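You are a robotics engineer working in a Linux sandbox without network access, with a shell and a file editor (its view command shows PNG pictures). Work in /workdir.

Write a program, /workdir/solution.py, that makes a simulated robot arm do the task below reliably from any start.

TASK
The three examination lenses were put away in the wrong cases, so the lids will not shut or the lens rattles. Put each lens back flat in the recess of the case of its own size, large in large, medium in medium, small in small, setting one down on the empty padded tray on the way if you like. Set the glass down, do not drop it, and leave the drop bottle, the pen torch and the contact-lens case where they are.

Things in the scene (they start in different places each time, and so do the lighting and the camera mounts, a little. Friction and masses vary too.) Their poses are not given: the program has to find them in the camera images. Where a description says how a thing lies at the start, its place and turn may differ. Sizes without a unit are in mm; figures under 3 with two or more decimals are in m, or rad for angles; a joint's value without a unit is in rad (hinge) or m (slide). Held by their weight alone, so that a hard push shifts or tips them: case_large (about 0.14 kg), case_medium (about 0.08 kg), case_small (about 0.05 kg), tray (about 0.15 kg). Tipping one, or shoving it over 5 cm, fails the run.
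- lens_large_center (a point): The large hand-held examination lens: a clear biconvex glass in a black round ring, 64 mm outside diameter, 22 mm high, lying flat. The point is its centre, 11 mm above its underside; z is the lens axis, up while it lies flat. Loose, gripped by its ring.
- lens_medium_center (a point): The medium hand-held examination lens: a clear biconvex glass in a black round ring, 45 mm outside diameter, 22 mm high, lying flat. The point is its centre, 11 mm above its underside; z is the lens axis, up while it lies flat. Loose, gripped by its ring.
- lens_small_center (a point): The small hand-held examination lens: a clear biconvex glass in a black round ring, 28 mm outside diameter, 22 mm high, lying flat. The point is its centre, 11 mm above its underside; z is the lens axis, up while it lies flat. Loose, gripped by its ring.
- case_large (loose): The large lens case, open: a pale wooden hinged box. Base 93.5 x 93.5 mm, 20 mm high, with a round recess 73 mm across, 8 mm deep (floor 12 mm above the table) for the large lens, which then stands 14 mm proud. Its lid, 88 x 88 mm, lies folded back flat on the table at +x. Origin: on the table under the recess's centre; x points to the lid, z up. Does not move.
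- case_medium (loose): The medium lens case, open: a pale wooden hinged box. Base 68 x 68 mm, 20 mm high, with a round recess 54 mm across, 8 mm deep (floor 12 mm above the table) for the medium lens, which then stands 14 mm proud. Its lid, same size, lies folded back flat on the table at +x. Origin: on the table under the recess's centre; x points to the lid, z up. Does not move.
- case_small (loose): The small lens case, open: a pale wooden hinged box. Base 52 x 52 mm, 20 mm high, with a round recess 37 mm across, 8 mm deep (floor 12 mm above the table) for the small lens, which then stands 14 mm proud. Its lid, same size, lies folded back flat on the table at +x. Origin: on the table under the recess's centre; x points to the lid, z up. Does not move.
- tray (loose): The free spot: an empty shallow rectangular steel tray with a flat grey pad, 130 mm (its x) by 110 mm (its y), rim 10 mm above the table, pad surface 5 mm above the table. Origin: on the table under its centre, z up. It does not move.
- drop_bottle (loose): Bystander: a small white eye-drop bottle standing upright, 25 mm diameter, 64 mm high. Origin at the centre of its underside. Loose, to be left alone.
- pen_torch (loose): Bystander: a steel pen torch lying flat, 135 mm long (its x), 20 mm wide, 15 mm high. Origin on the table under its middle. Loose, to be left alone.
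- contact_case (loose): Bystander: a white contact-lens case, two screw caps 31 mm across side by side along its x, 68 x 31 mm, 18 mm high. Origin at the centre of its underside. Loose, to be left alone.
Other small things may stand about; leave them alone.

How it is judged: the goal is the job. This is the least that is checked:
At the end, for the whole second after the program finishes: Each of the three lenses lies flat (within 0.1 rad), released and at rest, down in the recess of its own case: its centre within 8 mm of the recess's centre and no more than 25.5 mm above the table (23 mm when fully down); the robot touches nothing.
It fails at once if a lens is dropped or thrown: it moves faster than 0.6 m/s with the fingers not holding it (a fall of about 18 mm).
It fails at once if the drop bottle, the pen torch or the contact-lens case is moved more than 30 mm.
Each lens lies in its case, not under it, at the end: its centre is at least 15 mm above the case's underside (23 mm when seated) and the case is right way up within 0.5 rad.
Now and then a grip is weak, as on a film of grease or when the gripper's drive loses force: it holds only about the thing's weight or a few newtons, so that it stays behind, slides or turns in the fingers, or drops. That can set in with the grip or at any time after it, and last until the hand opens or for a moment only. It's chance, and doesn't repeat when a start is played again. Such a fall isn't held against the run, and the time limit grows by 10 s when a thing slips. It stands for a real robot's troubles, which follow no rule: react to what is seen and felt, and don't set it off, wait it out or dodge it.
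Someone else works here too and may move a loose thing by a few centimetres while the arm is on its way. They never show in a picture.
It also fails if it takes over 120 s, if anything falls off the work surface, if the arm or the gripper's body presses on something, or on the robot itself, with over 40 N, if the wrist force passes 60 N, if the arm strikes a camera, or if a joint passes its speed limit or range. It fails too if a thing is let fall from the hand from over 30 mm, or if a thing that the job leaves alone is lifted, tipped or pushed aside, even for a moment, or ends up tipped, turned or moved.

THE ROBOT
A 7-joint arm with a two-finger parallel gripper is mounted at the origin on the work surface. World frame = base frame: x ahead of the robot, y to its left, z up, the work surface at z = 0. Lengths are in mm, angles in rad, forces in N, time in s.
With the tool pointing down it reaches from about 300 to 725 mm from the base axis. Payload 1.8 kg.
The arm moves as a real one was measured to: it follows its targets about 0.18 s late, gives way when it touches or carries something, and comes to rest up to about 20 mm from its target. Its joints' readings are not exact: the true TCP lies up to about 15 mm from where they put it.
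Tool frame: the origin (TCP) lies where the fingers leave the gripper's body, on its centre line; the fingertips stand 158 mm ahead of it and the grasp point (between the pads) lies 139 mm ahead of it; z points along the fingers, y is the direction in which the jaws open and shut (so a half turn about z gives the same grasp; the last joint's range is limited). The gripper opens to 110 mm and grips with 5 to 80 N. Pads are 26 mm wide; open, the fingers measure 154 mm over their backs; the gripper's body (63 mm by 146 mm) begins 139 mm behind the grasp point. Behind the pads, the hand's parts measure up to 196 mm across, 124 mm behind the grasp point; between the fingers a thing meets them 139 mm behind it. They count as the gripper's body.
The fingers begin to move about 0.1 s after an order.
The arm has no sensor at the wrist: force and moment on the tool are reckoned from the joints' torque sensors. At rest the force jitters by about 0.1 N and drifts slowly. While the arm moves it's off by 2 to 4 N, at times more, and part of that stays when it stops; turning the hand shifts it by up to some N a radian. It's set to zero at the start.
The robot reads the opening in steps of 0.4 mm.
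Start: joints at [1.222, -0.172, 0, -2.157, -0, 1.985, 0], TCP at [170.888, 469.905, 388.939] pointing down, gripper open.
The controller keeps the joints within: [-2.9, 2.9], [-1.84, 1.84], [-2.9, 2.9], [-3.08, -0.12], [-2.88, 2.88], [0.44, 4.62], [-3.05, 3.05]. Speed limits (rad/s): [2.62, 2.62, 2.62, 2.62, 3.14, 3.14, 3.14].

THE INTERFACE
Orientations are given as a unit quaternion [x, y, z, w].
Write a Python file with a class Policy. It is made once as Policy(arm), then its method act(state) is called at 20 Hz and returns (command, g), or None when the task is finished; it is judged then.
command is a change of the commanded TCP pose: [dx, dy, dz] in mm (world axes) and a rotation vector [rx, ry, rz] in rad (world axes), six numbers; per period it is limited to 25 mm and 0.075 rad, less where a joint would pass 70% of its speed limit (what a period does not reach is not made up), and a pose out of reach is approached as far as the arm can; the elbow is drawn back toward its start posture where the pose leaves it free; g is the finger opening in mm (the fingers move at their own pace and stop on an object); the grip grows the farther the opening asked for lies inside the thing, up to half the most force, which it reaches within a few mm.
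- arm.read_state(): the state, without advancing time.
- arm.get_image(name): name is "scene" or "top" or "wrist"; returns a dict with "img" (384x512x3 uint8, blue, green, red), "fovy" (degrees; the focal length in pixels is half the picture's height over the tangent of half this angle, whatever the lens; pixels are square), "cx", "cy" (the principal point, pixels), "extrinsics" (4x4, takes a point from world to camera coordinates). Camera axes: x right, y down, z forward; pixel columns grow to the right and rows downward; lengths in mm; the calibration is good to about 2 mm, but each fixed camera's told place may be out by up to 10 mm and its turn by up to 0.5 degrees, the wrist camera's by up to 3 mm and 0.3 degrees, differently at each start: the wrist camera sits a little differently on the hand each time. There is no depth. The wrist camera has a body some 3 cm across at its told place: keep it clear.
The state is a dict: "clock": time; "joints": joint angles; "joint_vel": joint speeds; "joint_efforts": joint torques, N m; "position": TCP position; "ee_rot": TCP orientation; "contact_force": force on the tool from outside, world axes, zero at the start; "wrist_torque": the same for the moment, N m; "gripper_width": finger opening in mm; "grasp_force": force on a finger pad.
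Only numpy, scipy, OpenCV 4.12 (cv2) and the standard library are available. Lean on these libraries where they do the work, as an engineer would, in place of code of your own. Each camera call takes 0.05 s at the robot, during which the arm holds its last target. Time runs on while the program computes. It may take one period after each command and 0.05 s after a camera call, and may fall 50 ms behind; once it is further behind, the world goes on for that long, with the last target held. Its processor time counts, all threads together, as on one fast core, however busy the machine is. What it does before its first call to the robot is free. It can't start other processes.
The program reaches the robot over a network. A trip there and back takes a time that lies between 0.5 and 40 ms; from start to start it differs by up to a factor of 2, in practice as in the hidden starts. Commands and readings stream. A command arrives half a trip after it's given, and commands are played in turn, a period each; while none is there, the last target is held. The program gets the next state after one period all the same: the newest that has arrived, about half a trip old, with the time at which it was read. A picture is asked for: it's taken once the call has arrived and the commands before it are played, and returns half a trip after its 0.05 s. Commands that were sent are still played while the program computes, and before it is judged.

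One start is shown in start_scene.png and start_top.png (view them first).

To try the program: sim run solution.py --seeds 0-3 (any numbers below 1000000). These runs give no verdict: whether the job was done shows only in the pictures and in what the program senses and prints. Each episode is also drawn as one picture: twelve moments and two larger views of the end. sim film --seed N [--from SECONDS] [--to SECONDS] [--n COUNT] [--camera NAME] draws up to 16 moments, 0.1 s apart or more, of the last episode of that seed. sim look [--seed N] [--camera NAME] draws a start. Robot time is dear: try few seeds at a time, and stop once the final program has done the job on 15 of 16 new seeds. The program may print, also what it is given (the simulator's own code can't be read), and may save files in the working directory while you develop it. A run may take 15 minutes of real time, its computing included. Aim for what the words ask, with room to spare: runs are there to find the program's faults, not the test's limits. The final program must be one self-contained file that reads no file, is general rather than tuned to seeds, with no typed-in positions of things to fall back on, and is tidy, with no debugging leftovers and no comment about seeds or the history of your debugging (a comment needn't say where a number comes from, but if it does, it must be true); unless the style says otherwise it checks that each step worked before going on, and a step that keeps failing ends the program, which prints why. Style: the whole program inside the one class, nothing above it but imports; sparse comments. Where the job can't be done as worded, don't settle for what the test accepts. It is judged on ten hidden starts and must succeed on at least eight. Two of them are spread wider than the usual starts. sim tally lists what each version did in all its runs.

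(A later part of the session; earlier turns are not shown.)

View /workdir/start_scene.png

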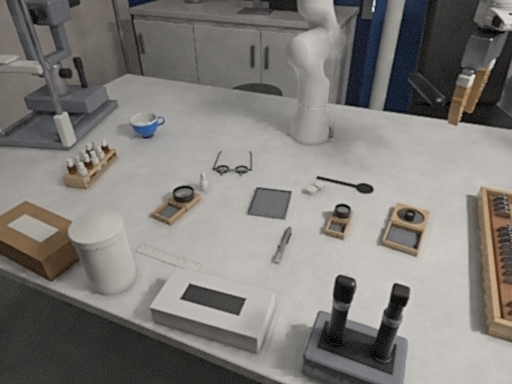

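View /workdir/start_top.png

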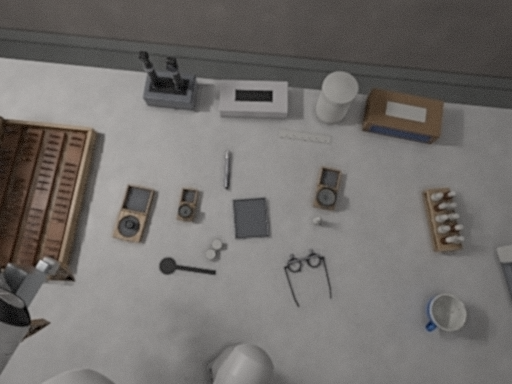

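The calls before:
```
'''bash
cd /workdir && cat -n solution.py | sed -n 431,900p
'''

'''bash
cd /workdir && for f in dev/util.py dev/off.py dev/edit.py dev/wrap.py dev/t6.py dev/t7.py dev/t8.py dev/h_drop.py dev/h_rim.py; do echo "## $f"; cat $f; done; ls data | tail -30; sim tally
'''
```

```text
   431	        edges = [self.arc(self.LENS_RADIUS[i], height, angles, 1) for height in (0, self.LENS_HEIGHT)]
   432	        return base + self.lean_to(axis).apply(np.vstack(edges)[:, :3])
   433	
   434	    def lens_outline(self, i, base, axis, eye):
   435	        """The ring's visible edges in its own axes, the lighter side on their left, and whether the glass shows.
   436	
   437	        The first half is its two ends; the second half is the edge of the glass or else its two sides.
   438	        """
   439	        towards = self.lean_to(axis).inv().apply(eye - base - self.LENS_HEIGHT / 2 * axis)
   440	        bearing, slant = np.arctan2(towards[1], towards[0]), np.hypot(*towards[:2]) / max(towards[2], 1e-3)
   441	        outer, inner = self.LENS_RADIUS[i] - 0.55, self.GLASS_RADIUS[i]
   442	        near = bearing + np.linspace(-1.45, 1.45, 16)
   443	        edges = [self.arc(outer, self.LENS_HEIGHT, near + np.pi, -1), self.arc(outer, 0, near, -1)]
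   444	        covered = slant * (self.LENS_HEIGHT - self.GLASS_HEIGHT) / (2 * inner)
   445	        if covered < 0.65:
   446	            near = bearing + np.linspace(-1, 1, 16) * np.arccos(covered)
   447	            edges += [self.arc(inner, self.LENS_HEIGHT, near, 1), self.arc(inner, self.GLASS_HEIGHT, near + np.pi, 1)]
   448	        else:
   449	            x, y = -outer * np.sin(bearing), outer * np.cos(bearing)
   450	            edges += [self.line([x, y, 20], [x, y, 2], 16), self.line([-x, -y, 2], [-x, -y, 20], 16)]
   451	        return np.vstack(edges), covered < 0.65
   452	
   453	    def ring_scores(self, view, i, bases, axis):
   454	        """For each trial position, how much of the ring is darker than what lies beside it."""
   455	        middle = bases.mean(0)
   456	        outline, glass_shows = self.lens_outline(i, middle, axis, view.eye)
   457	        edges = self.transform(outline, self.lean_to(axis), middle)
   458	        left = np.cross(view.eye - middle, edges[:, 3:])
   459	        left *= 1.4 / np.linalg.norm(left, axis=1, keepdims=True)
   460	        points = (bases - middle)[:, None] + edges[:, :3]
   461	        light, dark = (self.project(view.camera, points + side) for side in (left, -left))
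   462	        contrast = np.clip((self.sample(view.log_green, light) - self.sample(view.log_green, dark)) / 0.3, -0.5, 1)
   463	        seen = self.sample(view.visible, dark)
   464	        if not glass_shows:
   465	            # A shadow is a dark patch too, but it has no streaks of light along the axis.
   466	            wall = edges[19:29, :3] + np.linspace(4, 18, 5)[:, None, None] * axis
   467	            wall = self.project(view.camera, (bases - middle)[:, None] + wall.reshape(-1, 3))
   468	            shade = self.sample(view.log_green, wall).reshape(len(bases), 5, -1)
   469	            streaks = np.clip((shade.std(2).mean(1) - 1.5 * shade.std(1).mean(1)) / 0.08, 0, 1)
   470	            black = np.clip((np.log(0.62) - np.percentile(shade.mean(1), 80, axis=1)) / 0.25, 0, 1)
   471	            return (contrast * seen).mean(1) * (0.5 + 0.5 * streaks) * black
   472	        seen *= np.repeat([0.4, 1.6], 32)
   473	        return (contrast * seen).sum(1) / np.maximum(seen.sum(1), 44)
   474	
   475	    def fit_lens(self, view, i, base, axis, spread=(10, 10, 5, 0.4, 0.4), reaches=(3.5, 2, 1.5)):
   476	        """Fits position and attitude; the spread is how far each may stray (x, y, z, sideways swing, nod)."""
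   477	        outline, glass_shows = self.lens_outline(i, base, axis, view.eye)
   478	        # Down in a recess, the edge of the recess would be taken for the outside of the ring.
   479	        if glass_shows and self.held is None and any(
   480	                self.distance(base, self.cases[j]) < self.RECESS_RADIUS[j] - self.LENS_RADIUS[i] + 10 for j in range(i + 1)):
   481	            outline = outline[32:]
   482	        lean = self.lean_to(axis)
   483	        hinge = np.cross(self.UP, axis) if axis[2] < 0.99 else np.array([0, 1.0, 0])
   484	        hinges = np.array([np.cross(hinge, axis), hinge]) / np.linalg.norm(hinge)
   485	
   486	        def attitude(p):
   487	            return Rotation.from_rotvec(p[3:] @ hinges) * lean
   488	
   489	        def model(p):
   490	            return self.transform(outline, attitude(p), p[:3])
   491	
   492	        p, agree = self.fit_edges(view, view.green, model, np.r_[base, 0, 0], spread, reaches, 0.025)
   493	        lens = SimpleNamespace(base=p[:3], axis=attitude(p).apply(self.UP), level=False,
   494	                               glass_shows=glass_shows, glass_agrees=agree[-32:].sum())
   495	        seen = self.sample(view.visible, self.project(view.camera, model(p)[:, :3])).sum()
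   496	        lens.agreement = agree.sum() / max(seen, 0.55 * len(agree))
   497	        lens.score = self.ring_scores(view, i, p[None, :3], lens.axis)[0]
   498	        lens.score *= min(1.0, lens.glass_agrees / 24) if glass_shows else 1.0
   499	        return lens
   500	
   501	    def rest_on_surface(self, view, i, base, axis, new_axis):
   502	        """Distance is poorly seen, so the lens is moved along the line of sight until something carries it."""
   503	        ring = self.ring(i, -16 * new_axis, new_axis)
   504	        inward = ring.mean(0)[:2] - ring[:, :2]
   505	        ring[:, :2] += 2.5 * inward / np.maximum(np.linalg.norm(inward, axis=1, keepdims=True), 2.5)
   506	        glass = base + 16 * axis
   507	        ray = (view.eye - glass) / (view.eye - glass)[2]
   508	        for lift in np.arange(-20.0, 22):
   509	            points = glass + lift * ray + ring
   510	            gap = (points[:, 2] - self.surface(points, i)[0]).min()
   511	            if gap > 0:
   512	                return glass + (lift - gap * (gap < 1.5)) * ray - 16 * new_axis
   513	        return base
   514	
   515	    def find_lens(self, view, i, near, reach, fallen=True):
   516	        lens = self.best_lens(view, i, self.level_trials(view, i, near, reach))
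   517	        if fallen and (lens is None or lens.score < 0.66 or lens.agreement < 0.7):
   518	            lens = self.best_lens(view, i, self.fallen_trials(view, i, near, reach), lens)
   519	        if lens is None:
   520	            return None
   521	        if lens.axis[2] > 0.85:
   522	            base = self.rest_on_surface(view, i, lens.base, lens.axis, self.UP)
   523	            level = self.fit_lens(view, i, base, self.UP, (3, 3, 1e-3, 1e-5, 1e-5), (2, 1.5))
   524	            level.level = level.glass_agrees >= lens.glass_agrees - (5 if lens.axis[2] > np.cos(0.07) else 1)
   525	            lens = level if level.level else lens
   526	        if not lens.level:
   527	            lens.base = self.rest_on_surface(view, i, lens.base, lens.axis, lens.axis)
   528	        lens.camera, lens.clutter = view.camera, self.clutter(view, self.ring(i, lens.base, lens.axis))
   529	        return lens
   530	
   531	    def best_trial(self, view, i, centre, axis, reach):
   532	        steps = np.arange(-reach, reach + 1, 2.0)
   533	        bases = centre - self.LENS_HEIGHT / 2 * axis + np.stack(np.meshgrid(steps, steps, [0.0]), -1).reshape(-1, 3)
   534	        scores = self.ring_scores(view, i, bases, axis)
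   535	        return scores.max(), bases[scores.argmax()], axis
   536	
   537	    def level_trials(self, view, i, near, reach):
   538	        tiles = 42 * np.arange(-np.ceil(reach / 42 - 0.5), np.ceil(reach / 42 - 0.5) + 1)
   539	        return [self.best_trial(view, i, np.array([near[0] + x, near[1] + y, self.table_height(near) + height]), self.UP, 20)
   540	                for x in tiles for y in tiles for height in (14, 27)]
   541	
   542	    def fallen_trials(self, view, i, near, reach):
   543	        """Tries the lens leaning and on its side at the blackest places."""
   544	        steps = np.arange(-reach, reach + 1, 3.0)
   545	        places = np.stack(np.meshgrid(steps + near[0], steps + near[1], [self.table_height(near) + 17]), -1)[:, :, 0]
   546	        black = (np.clip((0.5 - view.green) / 0.12, 0, 1) * view.visible).astype(np.float32)
   547	        black = self.sample(cv2.GaussianBlur(black, (0, 0), 2), self.project(view.camera, places))
   548	        for k, lens in enumerate(self.lenses):
   549	            if k != i and lens is not None:
   550	                black[self.distance(places.T, lens.base).T < self.LENS_RADIUS[k] + 3] = 0
   551	        black = cv2.GaussianBlur(black, (0, 0), self.LENS_RADIUS[i] / 4.5)
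   552	        peaks = (black == cv2.dilate(black, np.ones((7, 7)))) & (black > 0.12)
   553	        axes = [np.array([np.sin(tilt) * np.cos(bearing), np.sin(tilt) * np.sin(bearing), np.cos(tilt)])
   554	                for tilt, count in ((0.35, 6), (0.7, 10), (np.pi / 2, 24))
   555	                for bearing in np.arange(count) * 2 * np.pi / count]
   556	        return [self.best_trial(view, i, place, axis, 14) for place in places[peaks][np.argsort(-black[peaks])[:4]]
   557	                for axis in axes if axis @ (view.eye - place) > 0
   558	                and (axis[2] < 0.1 or self.lens_outline(i, place, axis, view.eye)[1])]
   559	
   560	    def best_lens(self, view, i, trials, known=None):
   561	        fits = []
   562	        for _, base, axis in sorted(trials, key=lambda trial: -trial[0])[:4]:
   563	            if abs(axis[2]) < 0.1:
   564	                base = self.rest_on_surface(view, i, base, axis, axis)
   565	                fits.append(self.fit_lens(view, i, base, axis, (10, 10, 1e-3, 0.3, 1e-5)))
   566	            else:
   567	                fits.append(self.fit_lens(view, i, base, axis))
   568	        others = [lens for k, lens in enumerate(self.lenses) if k != i and lens is not None]
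   569	
   570	        def believable(lens):
   571	            if np.hypot(*lens.base[:2]) > 780 or any(np.linalg.norm(lens.base - other.base) < 15 for other in others):
   572	                return False
   573	            if not lens.glass_shows:
   574	                return abs(lens.axis[2]) < 0.1 and lens.score > 0.63
   575	            # Ring-like things stand about on the table, while on dark felt the outside of the ring hardly shows.
   576	            bare = self.surface(lens.base[None], i)[1][0]
   577	            return lens.score > 0.58 and lens.agreement > (0.7 if bare else 0.5)
   578	
   579	        fits = [lens for lens in fits if believable(lens)] + [known] * (known is not None)
   580	        return max(fits, key=lambda lens: lens.score + 0.3 * lens.agreement, default=None)
   581	
   582	    def clutter(self, view, ring):
   583	        """Where the picture has sharp edges other than the ring's and the fingers'."""
   584	        edges = cv2.Canny(np.clip(view.green * 150, 0, 255).astype(np.uint8), 30, 60) * (view.visible > 0.5)
   585	        hull = cv2.convexHull(self.project(view.camera, ring).astype(np.int32))
   586	        cv2.fillConvexPoly(edges, hull, 0)
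   587	        cv2.polylines(edges, [hull], True, 0, 7)
   588	        return np.minimum(cv2.GaussianBlur(edges.astype(np.float32) / 255, (0, 0), 4) * 8, 1)
   589	
   590	    # Cases and tray in a picture
   591	
   592	    def case_outline(self, j, eye):
   593	        """The outline of the wood as seen from the eye, in case axes; the wood is on its left."""
   594	        half = self.CASE_SIDE[j] / 2 + 0.2  # colour bleeds a little past the wood
   595	        end = half + self.HINGE_GAP + self.CASE_SIDE[j]
   596	        # Where a side wall shows, its foot is the outline.
   597	        front, right, back, left = (0 if shows else self.CASE_HEIGHT
   598	                                    for shows in (eye[0] < -half, eye[1] < -half, eye[0] > end, eye[1] > half))
   599	        near = np.arctan2(eye[1], eye[0]) + np.linspace(-1.4, 1.4, 18)
   600	        return np.vstack([self.line([-half, half - 3, front], [-half, 3 - half, front], 18),
   601	                          self.line([3 - half, -half, right], [end - 3, -half, right], 30),
   602	                          self.line([end, 3 - half, back], [end, half - 3, back], 18),
   603	                          self.line([end - 3, half, left], [3 - half, half, left], 30),
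   604	                          self.arc(self.RECESS_RADIUS[j] + 0.5, self.CASE_HEIGHT, near, -1)])
   605	
   606	    def hide_case(self, view, j):
   607	        case = self.cases[j]
   608	        outline = self.case_outline(j, self.to_local(case, view.eye))
   609	        self.hide(view, self.transform(outline, Rotation.from_euler("z", case[3]), case[:3])[:, :3])
   610	
   611	    def match_case(self, view, j, guess, reach, yaws):
   612	        side, half = self.CASE_SIDE[j], self.CASE_SIDE[j] / 2
   613	
   614	        def wood(x, y):
   615	            outside = np.maximum(abs(x - half - self.HINGE_GAP / 2) - side - self.HINGE_GAP / 2, abs(y) - half)
   616	            in_lid = np.maximum(abs(x - side - self.HINGE_GAP), abs(y)) - half + self.LID_WALL + 2
   617	            in_recess = np.hypot(x, y) - self.RECESS_RADIUS[j]
   618	            return np.minimum(-outside, np.minimum(in_lid, in_recess))
   619	
   620	        return self.match(view, view.warmth, 0.006, wood, 1.6 * side + 14, self.CASE_HEIGHT, guess, reach, yaws)
   621	
   622	    def match_tray(self, view, guess, reach, yaws):
   623	        def pad(x, y):
   624	            return np.minimum(self.TRAY_HALF[0] - abs(x), self.TRAY_HALF[1] - abs(y)) + 2
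   625	
   626	        return self.match(view, -view.log_green, 0.02, pad, 100, self.TRAY_PAD, guess, reach, yaws)
   627	
   628	    def match(self, view, channel, faint, shape, radius, height, guess, reach, yaws):
   629	        """Pose of a flat shape (a function that is positive inside it) in which the channel is high.
   630	
   631	        The picture is laid out on the plane at this height and the directions of its edges are compared.
   632	        """
   633	        def slopes(image):
   634	            return np.dstack(np.gradient(cv2.GaussianBlur(image.astype(np.float32), (0, 0), 0.9)))
   635	
   636	        cell = 3.2 if view.fixed else 2.5
   637	        margin = int(radius / cell)
   638	        nx, ny = (int(r / cell) + margin for r in reach)
   639	        corner = guess[:2] - cell * np.array([nx, ny])
   640	        plane = np.array([[cell, 0, corner[0]], [0, cell, corner[1]], [0, 0, guess[2] + height], [0, 0, 1]])
   641	        layers = np.dstack([channel if view.fixed else cv2.GaussianBlur(channel, (0, 0), 1.5), view.visible])
   642	        flat = cv2.warpPerspective(layers, view.camera @ plane, (2 * nx + 1, 2 * ny + 1),
   643	                                   flags=cv2.INTER_LINEAR | cv2.WARP_INVERSE_MAP)
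   644	        field = slopes(flat[..., 0])
   645	        field *= cv2.erode(flat[..., 1], None)[..., None] / np.hypot(np.linalg.norm(field, axis=2, keepdims=True), faint)
   646	        x, y = np.meshgrid(*[np.arange(-margin, margin + 1) * cell] * 2)
   647	        results = []
   648	        for yaw in yaws:
   649	            c, s = np.cos(yaw), np.sin(yaw)
   650	            template = slopes(np.clip(shape(c * x + s * y, c * y - s * x) / cell, -0.5, 0.5))
   651	            template /= np.linalg.norm(template, axis=2).sum()
   652	            _, score, _, at = cv2.minMaxLoc(cv2.matchTemplate(field, template, cv2.TM_CCORR))
   653	            results.append((score, np.r_[corner + cell * (np.array(at) + margin), guess[2], yaw]))
   654	        score, pose = max(results, key=lambda result: result[0])
   655	        return pose if score > 0.35 else None
   656	
   657	    # Pictures and edge fitting
   658	
   659	    def look_at_rest(self):
   660	        """A wrist picture lags behind the pose told with it, so the hand has to be still."""
   661	        tips = deque(maxlen=4)
   662	        for _ in range(round(1.5 / self.PERIOD)):
   663	            tips.append(self.pose()[0])
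   664	            if len(tips) == 4 and np.ptp(tips, axis=0).max() < 0.6:
   665	                break
   666	            yield self.step()
   667	        return self.look()
   668	
   669	    def look(self, name="wrist"):
   670	        shot = self.arm.get_image(name)
   671	        image = shot["img"].astype(np.float32)
   672	        rows, columns = image.shape[:2]
   673	        table_colour = np.percentile(image[rows // 4:3 * rows // 4:4, ::4], 60, (0, 1)).astype(np.float32)
   674	        blue, green, red = cv2.split(image / table_colour)
   675	        view = SimpleNamespace(fixed=name != "wrist", visible=np.zeros((rows, columns), np.float32))
   676	        view.visible[3:-3, 3:-3] = 1
   677	        view.green = cv2.GaussianBlur(green, (0, 0), 0.5)
   678	        view.log_green = np.log(view.green + 0.05)
   679	        view.blue = cv2.GaussianBlur(blue, (0, 0), 0.6)
   680	        view.warmth = cv2.GaussianBlur(red - blue, (0, 0), 0.7)
   681	        extrinsics = np.array(shot["extrinsics"], float)
   682	        if not view.fixed:
   683	            tool = np.linalg.inv(extrinsics) @ self.mount
   684	            view.position, view.turn = tool[:3, 3], Rotation.from_matrix(tool[:3, :3])
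   685	            extrinsics[:3, 3] += self.mount[:3, :3] @ self.camera_shift
   686	        focal = rows / 2 / np.tan(np.radians(shot["fovy"]) / 2)
   687	        view.camera = np.array([[focal, 0, shot["cx"]], [0, focal, shot["cy"]], [0, 0, 1]]) @ extrinsics[:3]
   688	        view.eye = np.linalg.inv(extrinsics)[:3, 3]
   689	        if not view.fixed:
   690	            half = self.state["gripper_width"] / 2
   691	            finger = np.array([[x, half + y, z] for x in (-self.PAD_HALF, self.PAD_HALF)
   692	                               for y, z in ((0, 158), (2, 158), (22, 118), (41, 76), (43, 20), (0, 20))])
   693	            for side in (1, -1):
   694	                self.hide(view, view.position + view.turn.apply(finger * [1, side, 1]))
   695	        return view
   696	
   697	    def hide(self, view, points):
   698	        hull = cv2.convexHull(self.project(view.camera, points).round().astype(np.int32))
   699	        cv2.fillConvexPoly(view.visible, hull, 0)
   700	        cv2.polylines(view.visible, [hull], True, 0, 2 if view.fixed else 4)
   701	
   702	    def calibrate_wrist(self):
   703	        """Corrects the wrist camera's told place by where it sees the open fingers."""
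   704	        tool = np.eye(4)
   705	        tool[:3, :3], tool[:3, 3] = Rotation.from_quat(self.state["ee_rot"]).as_matrix(), self.state["position"]
   706	        self.mount = self.arm.get_image("wrist")["extrinsics"] @ tool
   707	        view = self.look()
   708	        view.visible[:] = 1
   709	        half, far = self.state["gripper_width"] / 2, -self.PAD_HALF
   710	        edges = np.vstack([self.line([-10, -half, 158], [10, -half, 158], 12),
   711	                           self.line([far, -half, 100], [far, -half, 153], 20),
   712	                           self.line([10, half, 158], [-10, half, 158], 12),
   713	                           self.line([far, half, 153], [far, half, 100], 20)])
   714	
   715	        def model(shift):
   716	            return self.transform(edges, view.turn, view.position + view.turn.apply(shift))
   717	
   718	        shift, agree = self.fit_edges(view, -view.blue, model, np.zeros(3), (2, 2, 2), (7, 4, 2), 0.02)
   719	        if agree.sum() > 36 and np.linalg.norm(shift) < 6:
   720	            self.camera_shift = shift
   721	
   722	    def fit_edges(self, view, channel, model, start, spread, reaches, least_step):
   723	        """Fits a model's edges to the falls in a channel; returns the parameters and which points agree."""
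   724	        p = np.array(start, float)
   725	        for reach in reaches:
   726	            edges = model(p)
   727	            pixels = self.project(view.camera, edges[:, :3])
   728	            along = self.project(view.camera, edges[:, :3] + 0.1 * edges[:, 3:]) - pixels
   729	            normal = along[:, ::-1] * [-1, 1] / np.linalg.norm(along, axis=1, keepdims=True)
   730	            offsets = np.arange(-reach - 1, reach + 1.1, 0.5)
   731	            profile = self.sample(channel, pixels[:, None] + normal[:, None] * offsets[:, None], cv2.INTER_CUBIC)
   732	            fall = profile[:, :-2] - profile[:, 2:]
   733	            peak = fall[:, 1:-1].argmax(1) + 1
   734	            a, b, c = (fall[np.arange(len(peak)), peak + k] for k in (-1, 0, 1))
   735	            found = pixels + normal * (offsets[peak + 1] + 0.25 * (a - c) / np.minimum(a - 2 * b + c, -1e-6))[:, None]
   736	            usable = (b > least_step) & (b >= np.maximum(a, c)) & (self.sample(view.visible, found)[:, 0] > 0.99)
   737	
   738	            def misses(q):
   739	                return ((self.project(view.camera, model(q)[:, :3]) - found) * normal).sum(1)
   740	
   741	            p = least_squares(lambda q: np.r_[misses(q)[usable], (q - start) / spread], p, x_scale=spread,
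   742	                              loss="cauchy", f_scale=max(reach / 6, 0.4), max_nfev=12, ftol=1e-4).x
   743	        return p, usable & (abs(misses(p)) < 0.9)
   744	
   745	    @staticmethod
   746	    def project(camera, points):
   747	        rays = points @ camera[:, :3].T + camera[:, 3]
   748	        return rays[..., :2] / rays[..., 2:]
   749	
   750	    @staticmethod
   751	    def sample(channel, pixels, method=cv2.INTER_LINEAR):
   752	        return cv2.remap(channel, pixels.reshape(len(pixels), -1, 2).astype(np.float32), None, method)
   753	
   754	    @staticmethod
   755	    def line(a, b, count):
   756	        """Edge points, each a row of position and direction."""
   757	        direction = np.subtract(b, a) / np.linalg.norm(np.subtract(b, a))
   758	        return np.c_[np.linspace(a, b, count), np.tile(direction, (count, 1))]
   759	
   760	    @staticmethod
   761	    def arc(radius, height, angles, sense):
   762	        c, s = np.cos(angles), np.sin(angles)
   763	        return np.stack([radius * c, radius * s, np.full_like(c, height), -sense * s, sense * c, np.zeros_like(c)], 1)
   764	
   765	    @staticmethod
   766	    def transform(edges, turn, origin):
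   767	        matrix = turn.as_matrix().T
   768	        return np.hstack([edges[:, :3] @ matrix + origin, edges[:, 3:] @ matrix])
   769	
   770	    # Motion
   771	
   772	    @staticmethod
   773	    def upright(yaw, limit=0.6):
   774	        return Rotation.from_euler("xz", [np.pi, np.clip(yaw, -limit, limit)])
   775	
   776	    def lean_within_reach(self, point, lean):
   777	        """As much of this lean of the hand as leaves the wrist where the arm can put it."""
   778	        for share in (1, 0.75, 0.5, 0.25):
   779	            part = Rotation.from_rotvec(share * lean.as_rotvec())
   780	            if 260 < np.hypot(*(point[:2] + self.TIP_TO_WRIST * part.apply(self.UP)[:2])) < 730:
   781	                return part
   782	        return Rotation.identity()
   783	
   784	    def pose(self):
   785	        """Position of the fingertips and orientation of the hand."""
   786	        turn = Rotation.from_quat(self.state["ee_rot"])
   787	        return self.state["position"] + turn.apply(self.TIP), turn
   788	
   789	    def start_servo(self):
   790	        self.goal, self.turn = self.pose()
   791	        self.sent = np.array(self.state["position"], float), self.turn
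   792	        self.trim = np.zeros(6)
   793	        self.trail = deque([(self.goal, self.turn)], maxlen=5)
   794	
   795	    def jacobian(self, point):
   796	        frame, columns = np.eye(4), []
   797	        for (a, d, twist), angle in zip(self.LINKS, self.state["joints"]):
   798	            c, s, ct = np.cos(angle), np.sin(angle), 1 - abs(twist)
   799	            frame = frame @ [[c, -s, 0, a], [s * ct, c * ct, -twist, -twist * d],
   800	                             [s * twist, c * twist, ct, ct * d], [0, 0, 0, 1]]
   801	            columns.append(np.r_[np.cross(frame[:3, 2], point - frame[:3, 3]), frame[:3, 2]])
   802	        return np.array(columns).T
   803	
   804	    def step(self, gain=0.0):
   805	        """One command towards the goal, with integral action and a push against each joint's friction."""
   806	        empty = self.state["grasp_force"] < 0.3 and self.state["gripper_width"] < self.opening + 5
   807	        if self.held is not None and empty:
   808	            raise self.Retry("it slipped out of the fingers")
   809	        tip, turn = self.pose()
   810	        self.trail.append((self.goal, self.turn))
   811	        late, now = (np.r_[p - tip, (r * turn.inv()).as_rotvec()] for p, r in (self.trail[0], self.trail[-1]))
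   812	        limit = np.array([35, 35, 25, 0.12, 0.12, 0.12])
   813	        self.trim = np.clip(self.trim + gain * late, -limit, limit)
   814	        jacobian = self.jacobian(tip)
   815	        offset = self.trim + jacobian @ (self.JOINT_SLACK * np.tanh(np.linalg.pinv(jacobian) @ now / 0.011))
   816	        wanted = Rotation.from_rotvec(offset[3:]) * self.turn
   817	        shift = self.goal + offset[:3] - wanted.apply(self.TIP) - self.sent[0]
   818	        spin = (wanted * self.sent[1].inv()).as_rotvec()
   819	        shift, spin = shift / max(1, np.linalg.norm(shift) / 24), spin / max(1, np.linalg.norm(spin) / 0.07)
   820	        self.sent = self.sent[0] + shift, Rotation.from_rotvec(spin) * self.sent[1]
   821	        return np.r_[shift, spin], self.opening
   822	
   823	    def glide(self, goal, turn, speed):
   824	        start, first = self.goal, self.turn
   825	        spin = (turn * first.inv()).as_rotvec()
   826	        length = np.linalg.norm(goal - start)
   827	        seconds = max(1.5 * length / speed, 0.075 * np.sqrt(length), 1.5 * abs(spin[2]), 2.5 * np.hypot(*spin[:2]))
   828	        for u in np.linspace(0, 1, int(seconds / self.PERIOD) + 2)[1:]:
   829	            share = u * u * (3 - 2 * u)
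   830	            self.goal, self.turn = start + share * (goal - start), Rotation.from_rotvec(share * spin) * first
   831	            yield self.step()
   832	
   833	    def rise(self):
   834	        height = self.table_height(self.goal) + self.TRAVEL_HEIGHT
   835	        if self.goal[2] < height - 10:
   836	            yield from self.glide(np.r_[self.goal[:2], height], self.turn, 120)
   837	
   838	    def travel(self, spot, turn, height=TRAVEL_HEIGHT):
   839	        yield from self.rise()
   840	        radius = np.hypot(*spot)
   841	        spot = spot * np.clip(radius, 320, 760) / radius
   842	        yield from self.glide(np.r_[spot, self.table_height(spot) + height], turn, 360)
   843	        for count in range(30):
   844	            if count > 4 and np.linalg.norm(self.goal - self.pose()[0]) < 10:
   845	                break
   846	            yield self.step(0.08 * (count > 4))
   847	
   848	    def lower(self, goal, turn, speed, gate=-np.inf, tolerance=0.0):
   849	        """Lowers the fingertips to the goal, or until they touch, which it returns.
   850	
   851	        At the gate height it waits until they are within the tolerance of the goal sideways.
   852	        """
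   853	        heights, forces, waited = deque(maxlen=4), [], 0.0
   854	        lag = self.pose()[0][2] - self.goal[2]
   855	        for _ in range(round(10 / self.PERIOD)):
   856	            tip = self.pose()[0]
   857	            heights.append(tip[2])
   858	            forces.append(self.state["contact_force"][2])
   859	            push, sunk = forces[-1] - np.median(forces), heights[0] - tip[2]
   860	            behind = tip[2] - self.goal[2] - lag
   861	            if push > 8 or sunk < 0.5 and (push > 3 and behind > 3 or behind > 22):
   862	                return True
   863	            if tip[2] - min(1.4 * sunk, speed / 16) < goal[2] + 0.2:
   864	                return False
   865	            rate = np.clip(3 * (min(tip[2], self.goal[2]) - goal[2]), speed / 3.5, speed)
   866	            if gate < tip[2] < gate + 6 and self.distance(tip, goal) > tolerance and waited < 2.5:
   867	                rate, waited = 2.0, waited + self.PERIOD
   868	            sideways = goal[:2] - self.goal[:2]
   869	            self.goal = self.goal + np.r_[sideways / max(1, np.hypot(*sideways) / 2), -rate * self.PERIOD]
   870	            spin = (turn * self.turn.inv()).as_rotvec()
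   871	            self.turn = Rotation.from_rotvec(spin / max(1, np.linalg.norm(spin) / 0.015)) * self.turn
   872	            yield self.step(0.08 * np.array([1, 1, 0, 1, 1, 1]))
   873	        raise self.Failed("the arm does not follow its way down")
   874	
   875	    def move_fingers(self, opening):
   876	        self.opening = opening
   877	        widths = deque(maxlen=4)
   878	        for count in range(40):
   879	            yield self.step()
   880	            widths.append(self.state["gripper_width"])
   881	            if count > 6 and np.ptp(widths) < 0.5:
   882	                return
```

```text
## dev/util.py
import cv2,numpy as np,pickle,glob
def mont(I,n=3,f='m.png',s=1):
    I=[cv2.resize(i,None,fx=s,fy=s,interpolation=cv2.INTER_CUBIC) for i in I]
    h=max(i.shape[0] for i in I);w=max(i.shape[1] for i in I)
    I=[cv2.copyMakeBorder(i if i.ndim==3 else cv2.cvtColor(i,cv2.COLOR_GRAY2BGR),0,h-i.shape[0],0,w-i.shape[1],0) for i in I]
    while len(I)%n: I.append(np.zeros_like(I[0]))
    cv2.imwrite('/workdir/'+f,np.vstack([np.hstack(I[k:k+n]) for k in range(0,len(I),n)]))
def K(im):
    f=192/np.tan(np.radians(im['fovy'])/2); return np.array([[f,0,im['cx']],[0,f,im['cy']],[0,0,1]])
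def rect(im,z,x0,x1,y0,y1,s,img=None):
    A=np.array([[0,-s,x1],[-s,0,y1],[0,0,z],[0,0,1]])
    H=K(im)@im['extrinsics'][:3]@A
    return cv2.warpPerspective(im['img'] if img is None else img,H,(int((y1-y0)/s),int((x1-x0)/s)),flags=cv2.INTER_CUBIC|cv2.WARP_INVERSE_MAP)
def plot(t,Ys,lims,f='m2.png',tags=None,W=1600,h=260):
    out=[];t=np.array(t);X=((t-t[0])/(t[-1]-t[0])*(W-1)).astype(int)
    for Y,lim in zip(Ys,lims):
        im=np.full((h,W,3),255,'u1');Y=np.array(Y).reshape(len(t),-1)
        for g in np.linspace(-lim,lim,11):
            y=int(h/2-g/lim*h/2);cv2.line(im,(0,y),(W,y),(220,)*3 if abs(g)>1e-9 else (120,)*3);cv2.putText(im,'%.3g'%g,(0,y),0,.35,(0,0,0))
        for s in range(int(t[0])+1,int(t[-1])+1):
            x=int((s-t[0])/(t[-1]-t[0])*(W-1));cv2.line(im,(x,0),(x,h),(230,)*3);cv2.putText(im,str(s),(x,h-3),0,.3,(0,0,0))
        for k,c in zip(range(Y.shape[1]),[(0,0,255),(0,160,0),(255,0,0),(0,0,0)]):
            cv2.polylines(im,[np.c_[X,np.clip(h/2-Y[:,k]/lim*h/2,-5,h+5)].astype('i4')],False,c,1,cv2.LINE_AA)
        if tags:
            for i in range(len(t)):
                if i==0 or tags[i]!=tags[i-1]: cv2.line(im,(X[i],0),(X[i],h),(0,200,255));cv2.putText(im,tags[i],(X[i],12),0,.4,(0,0,0))
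        cv2.line(im,(0,0),(W,0),(0,0,0),2);out.append(im)
    cv2.imwrite('/workdir/'+f,np.vstack(out))
def load(f):
    L,I,N=[],[],[]
    with open(f if f.endswith('pkl') else f+'.pkl','rb') as h:
        while 1:
            try:a,b,c=pickle.load(h)
            except EOFError:break
            L+=a;I+=b;N+=c
    return L,I,N
def runs(): return sorted(glob.glob('/workdir/data/run_*'))
def trace(L,t0=0,t1=999,f='m2.png'):
    L=[l for l in L if t0<=l['t']<=t1];g=lambda k:np.array([l[k] for l in L])
    plot(g('t'),[np.c_[(g('goal')-g('tip'))],np.c_[g('tip')[:,2]-60,g('w')-60,g('gf')-60],g('er'),g('f')],[10,60,.03,15],f,list(g('tag')))
## dev/off.py
import sys;sys.path.insert(0,'dev');sys.path.insert(0,'.')
from util import *
import time
src=open('solution.py').read().replace("        return pose if score >","        self.scores.append(round(score,2))\n        return pose if score >")
exec(src)
from scipy.spatial.transform import Rotation as R
np.set_printoptions(suppress=True,precision=2,linewidth=170)
class Arm:
    def get_image(s,n): return s.im
def mk():
    a=Arm();p=Policy(a)
    def use(im): a.im=im;p.state=im['st']
    p.use=use
    p.scores=[]
    return p
def tiltof(l): return np.arccos(min(1,l.axis[2]))
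## dev/edit.py
s=open('/workdir/solution.py').read()
def rep(a,b):
    global s
    assert s.count(a)>=1,a
    s=s.replace(a,b)
def between(a,b,new):
    global s
    i=s.index(a);j=s.index(b,i);s=s[:i]+new+s[j:]
def done(): open('/workdir/solution.py','w').write(s)
## dev/wrap.py
import sys
src=open('solution.py').read().replace("class Policy:","class Base:").replace("        return pose if score >","        self.note('match',round(score,2))\n        return pose if score >")
src+='''

import pickle,time
np.set_printoptions(suppress=True)
np.set_printoptions(suppress=True)
class Rec:
    def __init__(s,arm,p): s.arm=arm;s.p=p
    def get_image(s,n):
        im=s.arm.get_image(n);d=dict(im);d.update(name=n,st=s.p.state,tag=s.p.tag,held=s.p.held);s.p.imgs.append(d);return im
    def read_state(s): return s.arm.read_state()
class Policy(Base):
    def __init__(s,arm):
        s.imgs=[];s.log=[];s.notes=[];s.tag='';s.name='data/run_%d_%d'%(time.time(),time.time_ns()%1000003);s.saved=0
        super().__init__(Rec(arm,s))
    def note(s,*a):
        s.notes.append('%.2f #%d '%(s.state['clock'],len(s.imgs)-1)+' '.join(str(np.round(x,2)) if isinstance(x,(np.ndarray,float)) else str(x) for x in a))
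    def save(s):
        with open(s.name+'.pkl','ab') as f: pickle.dump((s.log,s.imgs[s.saved:],s.notes),f)
        s.log=[];s.notes=[];s.saved=len(s.imgs)
    def act(s,st):
        if s.state is None: print(s.name)
        try: r=super().act(st)
        except Exception:
            s.save();raise
        if r is None or len(s.log)>=10: s.save()
        return r
    def step(s,gain=0.0):
        tip,turn=s.pose()
        s.log.append(dict(t=s.state['clock'],goal=s.goal,tip=tip,er=(s.turn*turn.inv()).as_rotvec(),tr=s.trim,f=s.state['contact_force'],tag=s.tag,w=s.state['gripper_width'],gf=s.state['grasp_force'],q=s.state['joints']))
        return super().step(gain)
    def lower(s,goal,turn,speed,**k):
        s.tag='low%d'%speed
        r=yield from super().lower(goal,turn,speed,**k)
        if speed>50 and r: s.note('LOWER early touch')
        if speed<50: s.note('LOWER',"held",s.held is not None,"touch",r,'err',s.pose()[0]-np.r_[goal[:2],k.get("gate",goal[2]+27)-(15 if s.held is None else 13)])
        s.tag='';return r
    def travel(s,*a,**k):
        s.tag='trav';yield from super().travel(*a,**k);s.tag=''
    def move_fingers(s,o):
        s.tag='fing';yield from super().move_fingers(o);s.tag='';s.note('fingers',o,s.state['gripper_width'],s.state['grasp_force'])
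    def measure_case(s,v,j):
        r=super().measure_case(v,j);s.note('case',j,r,s.cases[j]);return r
    def measure_tray(s,v):
        r=super().measure_tray(v);s.note('tray',r,s.tray);return r
    def measure_held(s,v,i):
        r=super().measure_held(v,i);s.note('HELD',i,r[0],r[1],'free',v.turn.inv().apply(s.last.base-v.position)-s.TIP,v.turn.inv().apply(s.last.axis),float(s.last.agreement));return r
    def fit_lens(s,*a,**k):
        s.last=super().fit_lens(*a,**k);return s.last
    def find_lens(s,v,i,*a,**k):
        l=super().find_lens(v,i,*a,**k)
        if l: s.note('LENS',i,l.base,l.axis,l.level,float(l.score),float(l.agreement),'from home',l.base-s.cases[i][:3])
        return l
    def calibrate_wrist(s):
        super().calibrate_wrist();s.note('CAL',s.camera_shift)
'''
if len(sys.argv)>1: src+=open(sys.argv[1]).read()
open('dev/logged.py','w').write(src)
## dev/t6.py
from off import *
L,I,N=load(runs()[2]);p=mk();p.use(I[0]);p.calibrate_wrist();p.use(I[2]);p.survey_from_top();O=[]
for k in range(3): p.use(I[3+k]);v=p.look();p.measure_case(v,k)
p.use(I[4]);p.measure_lens(p.look(),0,p.cases[1]);p.start_servo();print(p.free_spot())
for k in (14,15,16,17,18,19,20,24):
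    p.use(I[k]);v=p.look();t=time.time();p.lenses[2]=None;ok=p.measure_lens(v,2,v.position,185);l=p.lenses[2];b=cv2.resize(I[k]['img'],None,fx=2,fy=2)
    if ok:
        g=p.choose_grip(2);print(k,l.base,l.axis,round(l.score,2),round(l.agreement,2),round(time.time()-t,2),g.point,g.width,round(g.cost,2))
        for u in p.project(v.camera,p.ring(2,l.base,l.axis)): cv2.circle(b,tuple((u*2+.5).round().astype(int)),1,(0,0,255),-1)
    else: print(k,None,time.time()-t)
    O.append(b[:450,:700])
mont(O,2)
## dev/t7.py
from off import *
L,I,N=load(runs()[2]);p=mk();p.use(I[0]);p.calibrate_wrist();p.use(I[2]);p.survey_from_top();O=[]
for k in range(3): p.use(I[3+k]);v=p.look();p.measure_case(v,k)
for k in (14,15,16,17,18,19,24,25):
    p.use(I[k]);v=p.look();ax=np.array([.98,-.2,0]);ax/=np.linalg.norm(ax);c=np.array([443,-132,18.])
    if ax@(v.eye-c)<0: ax=-ax
    s,b,ax=p.best_trial(v,2,c,ax,10);l=p.fit_lens(v,2,b,ax,(10,10,1e-3,.3,1e-5));print(k,round(s,2),round(l.score,2),round(l.agreement,2),l.base+11*l.axis,l.axis)
    B=cv2.resize(cv2.convertScaleAbs(I[k]['img'],alpha=1.8),None,fx=6,fy=6,interpolation=cv2.INTER_CUBIC)
    U=p.project(v.camera,p.transform(p.lens_outline(2,l.base,l.axis,v.eye)[0],p.lean_to(l.axis),l.base)[:,:3])*6+2.5
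    for u in U: cv2.circle(B,tuple(u.round().astype(int)),1,(0,0,255),-1)
    m=np.maximum(U.mean(0).astype(int),190);O.append(B[m[1]-190:m[1]+190,m[0]-190:m[0]+190])
mont([o for o in O if o.size],4)
## dev/t8.py
from off import *
# false positives: search for a lens that is not in the picture (all real ones declared as others)
import re
for f in runs()[3:7]:
  L,I,N=load(f);p=mk();p.use(I[0]);p.calibrate_wrist();p.use(I[2]);p.survey_from_top()
  for k in range(3): p.use(I[3+k]);p.measure_case(p.look(),int(np.argsort([-c[1] for c in p.cases])[k]))
  for k in range(3,len(I),3):
    if I[k]['held'] is not None: continue
    p.use(I[k]);v=p.look()
    for i in (1,2):
      p.lenses=[None]*3;l=p.best_lens(v,i,[t for t in p.fallen_trials(v,i,v.position,185)])
      if l is not None and l.axis[2]<.98: print(f[-10:],k,i,l.base,l.axis,round(l.score,2),round(l.agreement,2),l.glass_shows)
## dev/h_drop.py

Logged=Policy
class Policy(Logged):
    "lets two lenses fall at random moments"
    plan=None
    def step(s,gain=0.0):
        if s.plan is None:
            s.rng=np.random.default_rng();s.plan=set(s.rng.choice([0,1,2,2],2,replace=False));s.due=None;s.loose=0
        if s.held is None: s.due=None
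        elif s.due is None:
            s.due=s.state['clock']+s.rng.uniform(.7,5.5);s.which=[l is None for l in s.lenses].index(True)
        elif s.state['clock']>s.due and s.which in s.plan:
            s.plan.discard(s.which);s.loose=5;print('%.1f test drop'%s.state['clock'],s.which,s.pose()[0].round())
        c,g=super().step(gain)
        if s.loose: s.loose-=1;g=2*s.LENS_RADIUS[s.which]+2
        return c,g
## dev/h_rim.py

Logged=Policy
class Policy(Logged):
    "first placement of each lens is made 7 mm off, on the rim"
    bad=None
    def place(s,i,to_tray):
        s.bad=s.bad or {}
        if to_tray or i in s.bad: 
            yield from super().place(i,to_tray);return
        s.bad[i]=1
        tip,turn=yield from s.line_up(i,False)
        tip=tip+{0:[5,-5,0],1:[-7,1,0],2:[1,7,0]}[i]
        yield from s.lower(tip,turn,22,gate=tip[2]+13,tolerance=1.5)
        yield from s.let_go(i)
        print('rim test',i,'home?',s.is_home(i),s.lenses[i].axis.round(2))
probe0_1799214804.pkl
probe1_1799215044.pkl
probe1_1799215048.pkl
run_1799215869_540877.pkl
run_1799216122_541143.pkl
run_1799216122_602559.pkl
run_1799216459_107821.pkl
run_1799216459_332860.pkl
run_1799216459_472014.pkl
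run_1799216459_899509.pkl
run_1799217221_208832.pkl
run_1799217221_664195.pkl
run_1799217221_716229.pkl
run_1799217221_887920.pkl
run_1799217380_80965.pkl
run_1799217528_964492.pkl
run_1799217734_412600.pkl
run_1799217734_637626.pkl
run_1799217734_769562.pkl
run_1799217734_780967.pkl
version 1, dev/probe0.py: 1 runs, on seeds 0; peak wrist force 2 N, highest fall 0 mm, largest shift of a thing to be left alone 0 mm
version 2, dev/probe1.py: 2 runs, on seeds 1-2; peak wrist force 10 N, highest fall 0 mm, largest shift of a thing to be left alone 0 mm
version 3, dev/logged.py: 1 runs, on seeds 3; peak wrist force 7 N, highest fall 0 mm, largest shift of a thing to be left alone 1 mm
version 4, dev/logged.py: 2 runs, on seeds 3-4; peak wrist force 6 N, highest fall 36 mm, largest shift of a thing to be left alone 0 mm
version 5, dev/logged.py: 4 runs, on seeds 4-7; peak wrist force 12 N, highest fall 0 mm, largest shift of a thing to be left alone 1 mm
version 6, dev/logged.py: 4 runs, on seeds 7-10; peak wrist force 5 N, highest fall 0 mm, largest shift of a thing to be left alone 0 mm
version 7, dev/logged.py: 1 runs, on seeds 11; peak wrist force 5 N, highest fall 1 mm, largest shift of a thing to be left alone 0 mm
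version 8, dev/logged.py: 1 runs, on seeds 12; peak wrist force 5 N, highest fall 1 mm, largest shift of a thing to be left alone 0 mm
version 9, dev/logged.py: 4 runs, on seeds 13-16; peak wrist force 7 N, highest fall 62 mm, largest shift of a thing to be left alone 0 mm
The program as it stands hasn't run.
```

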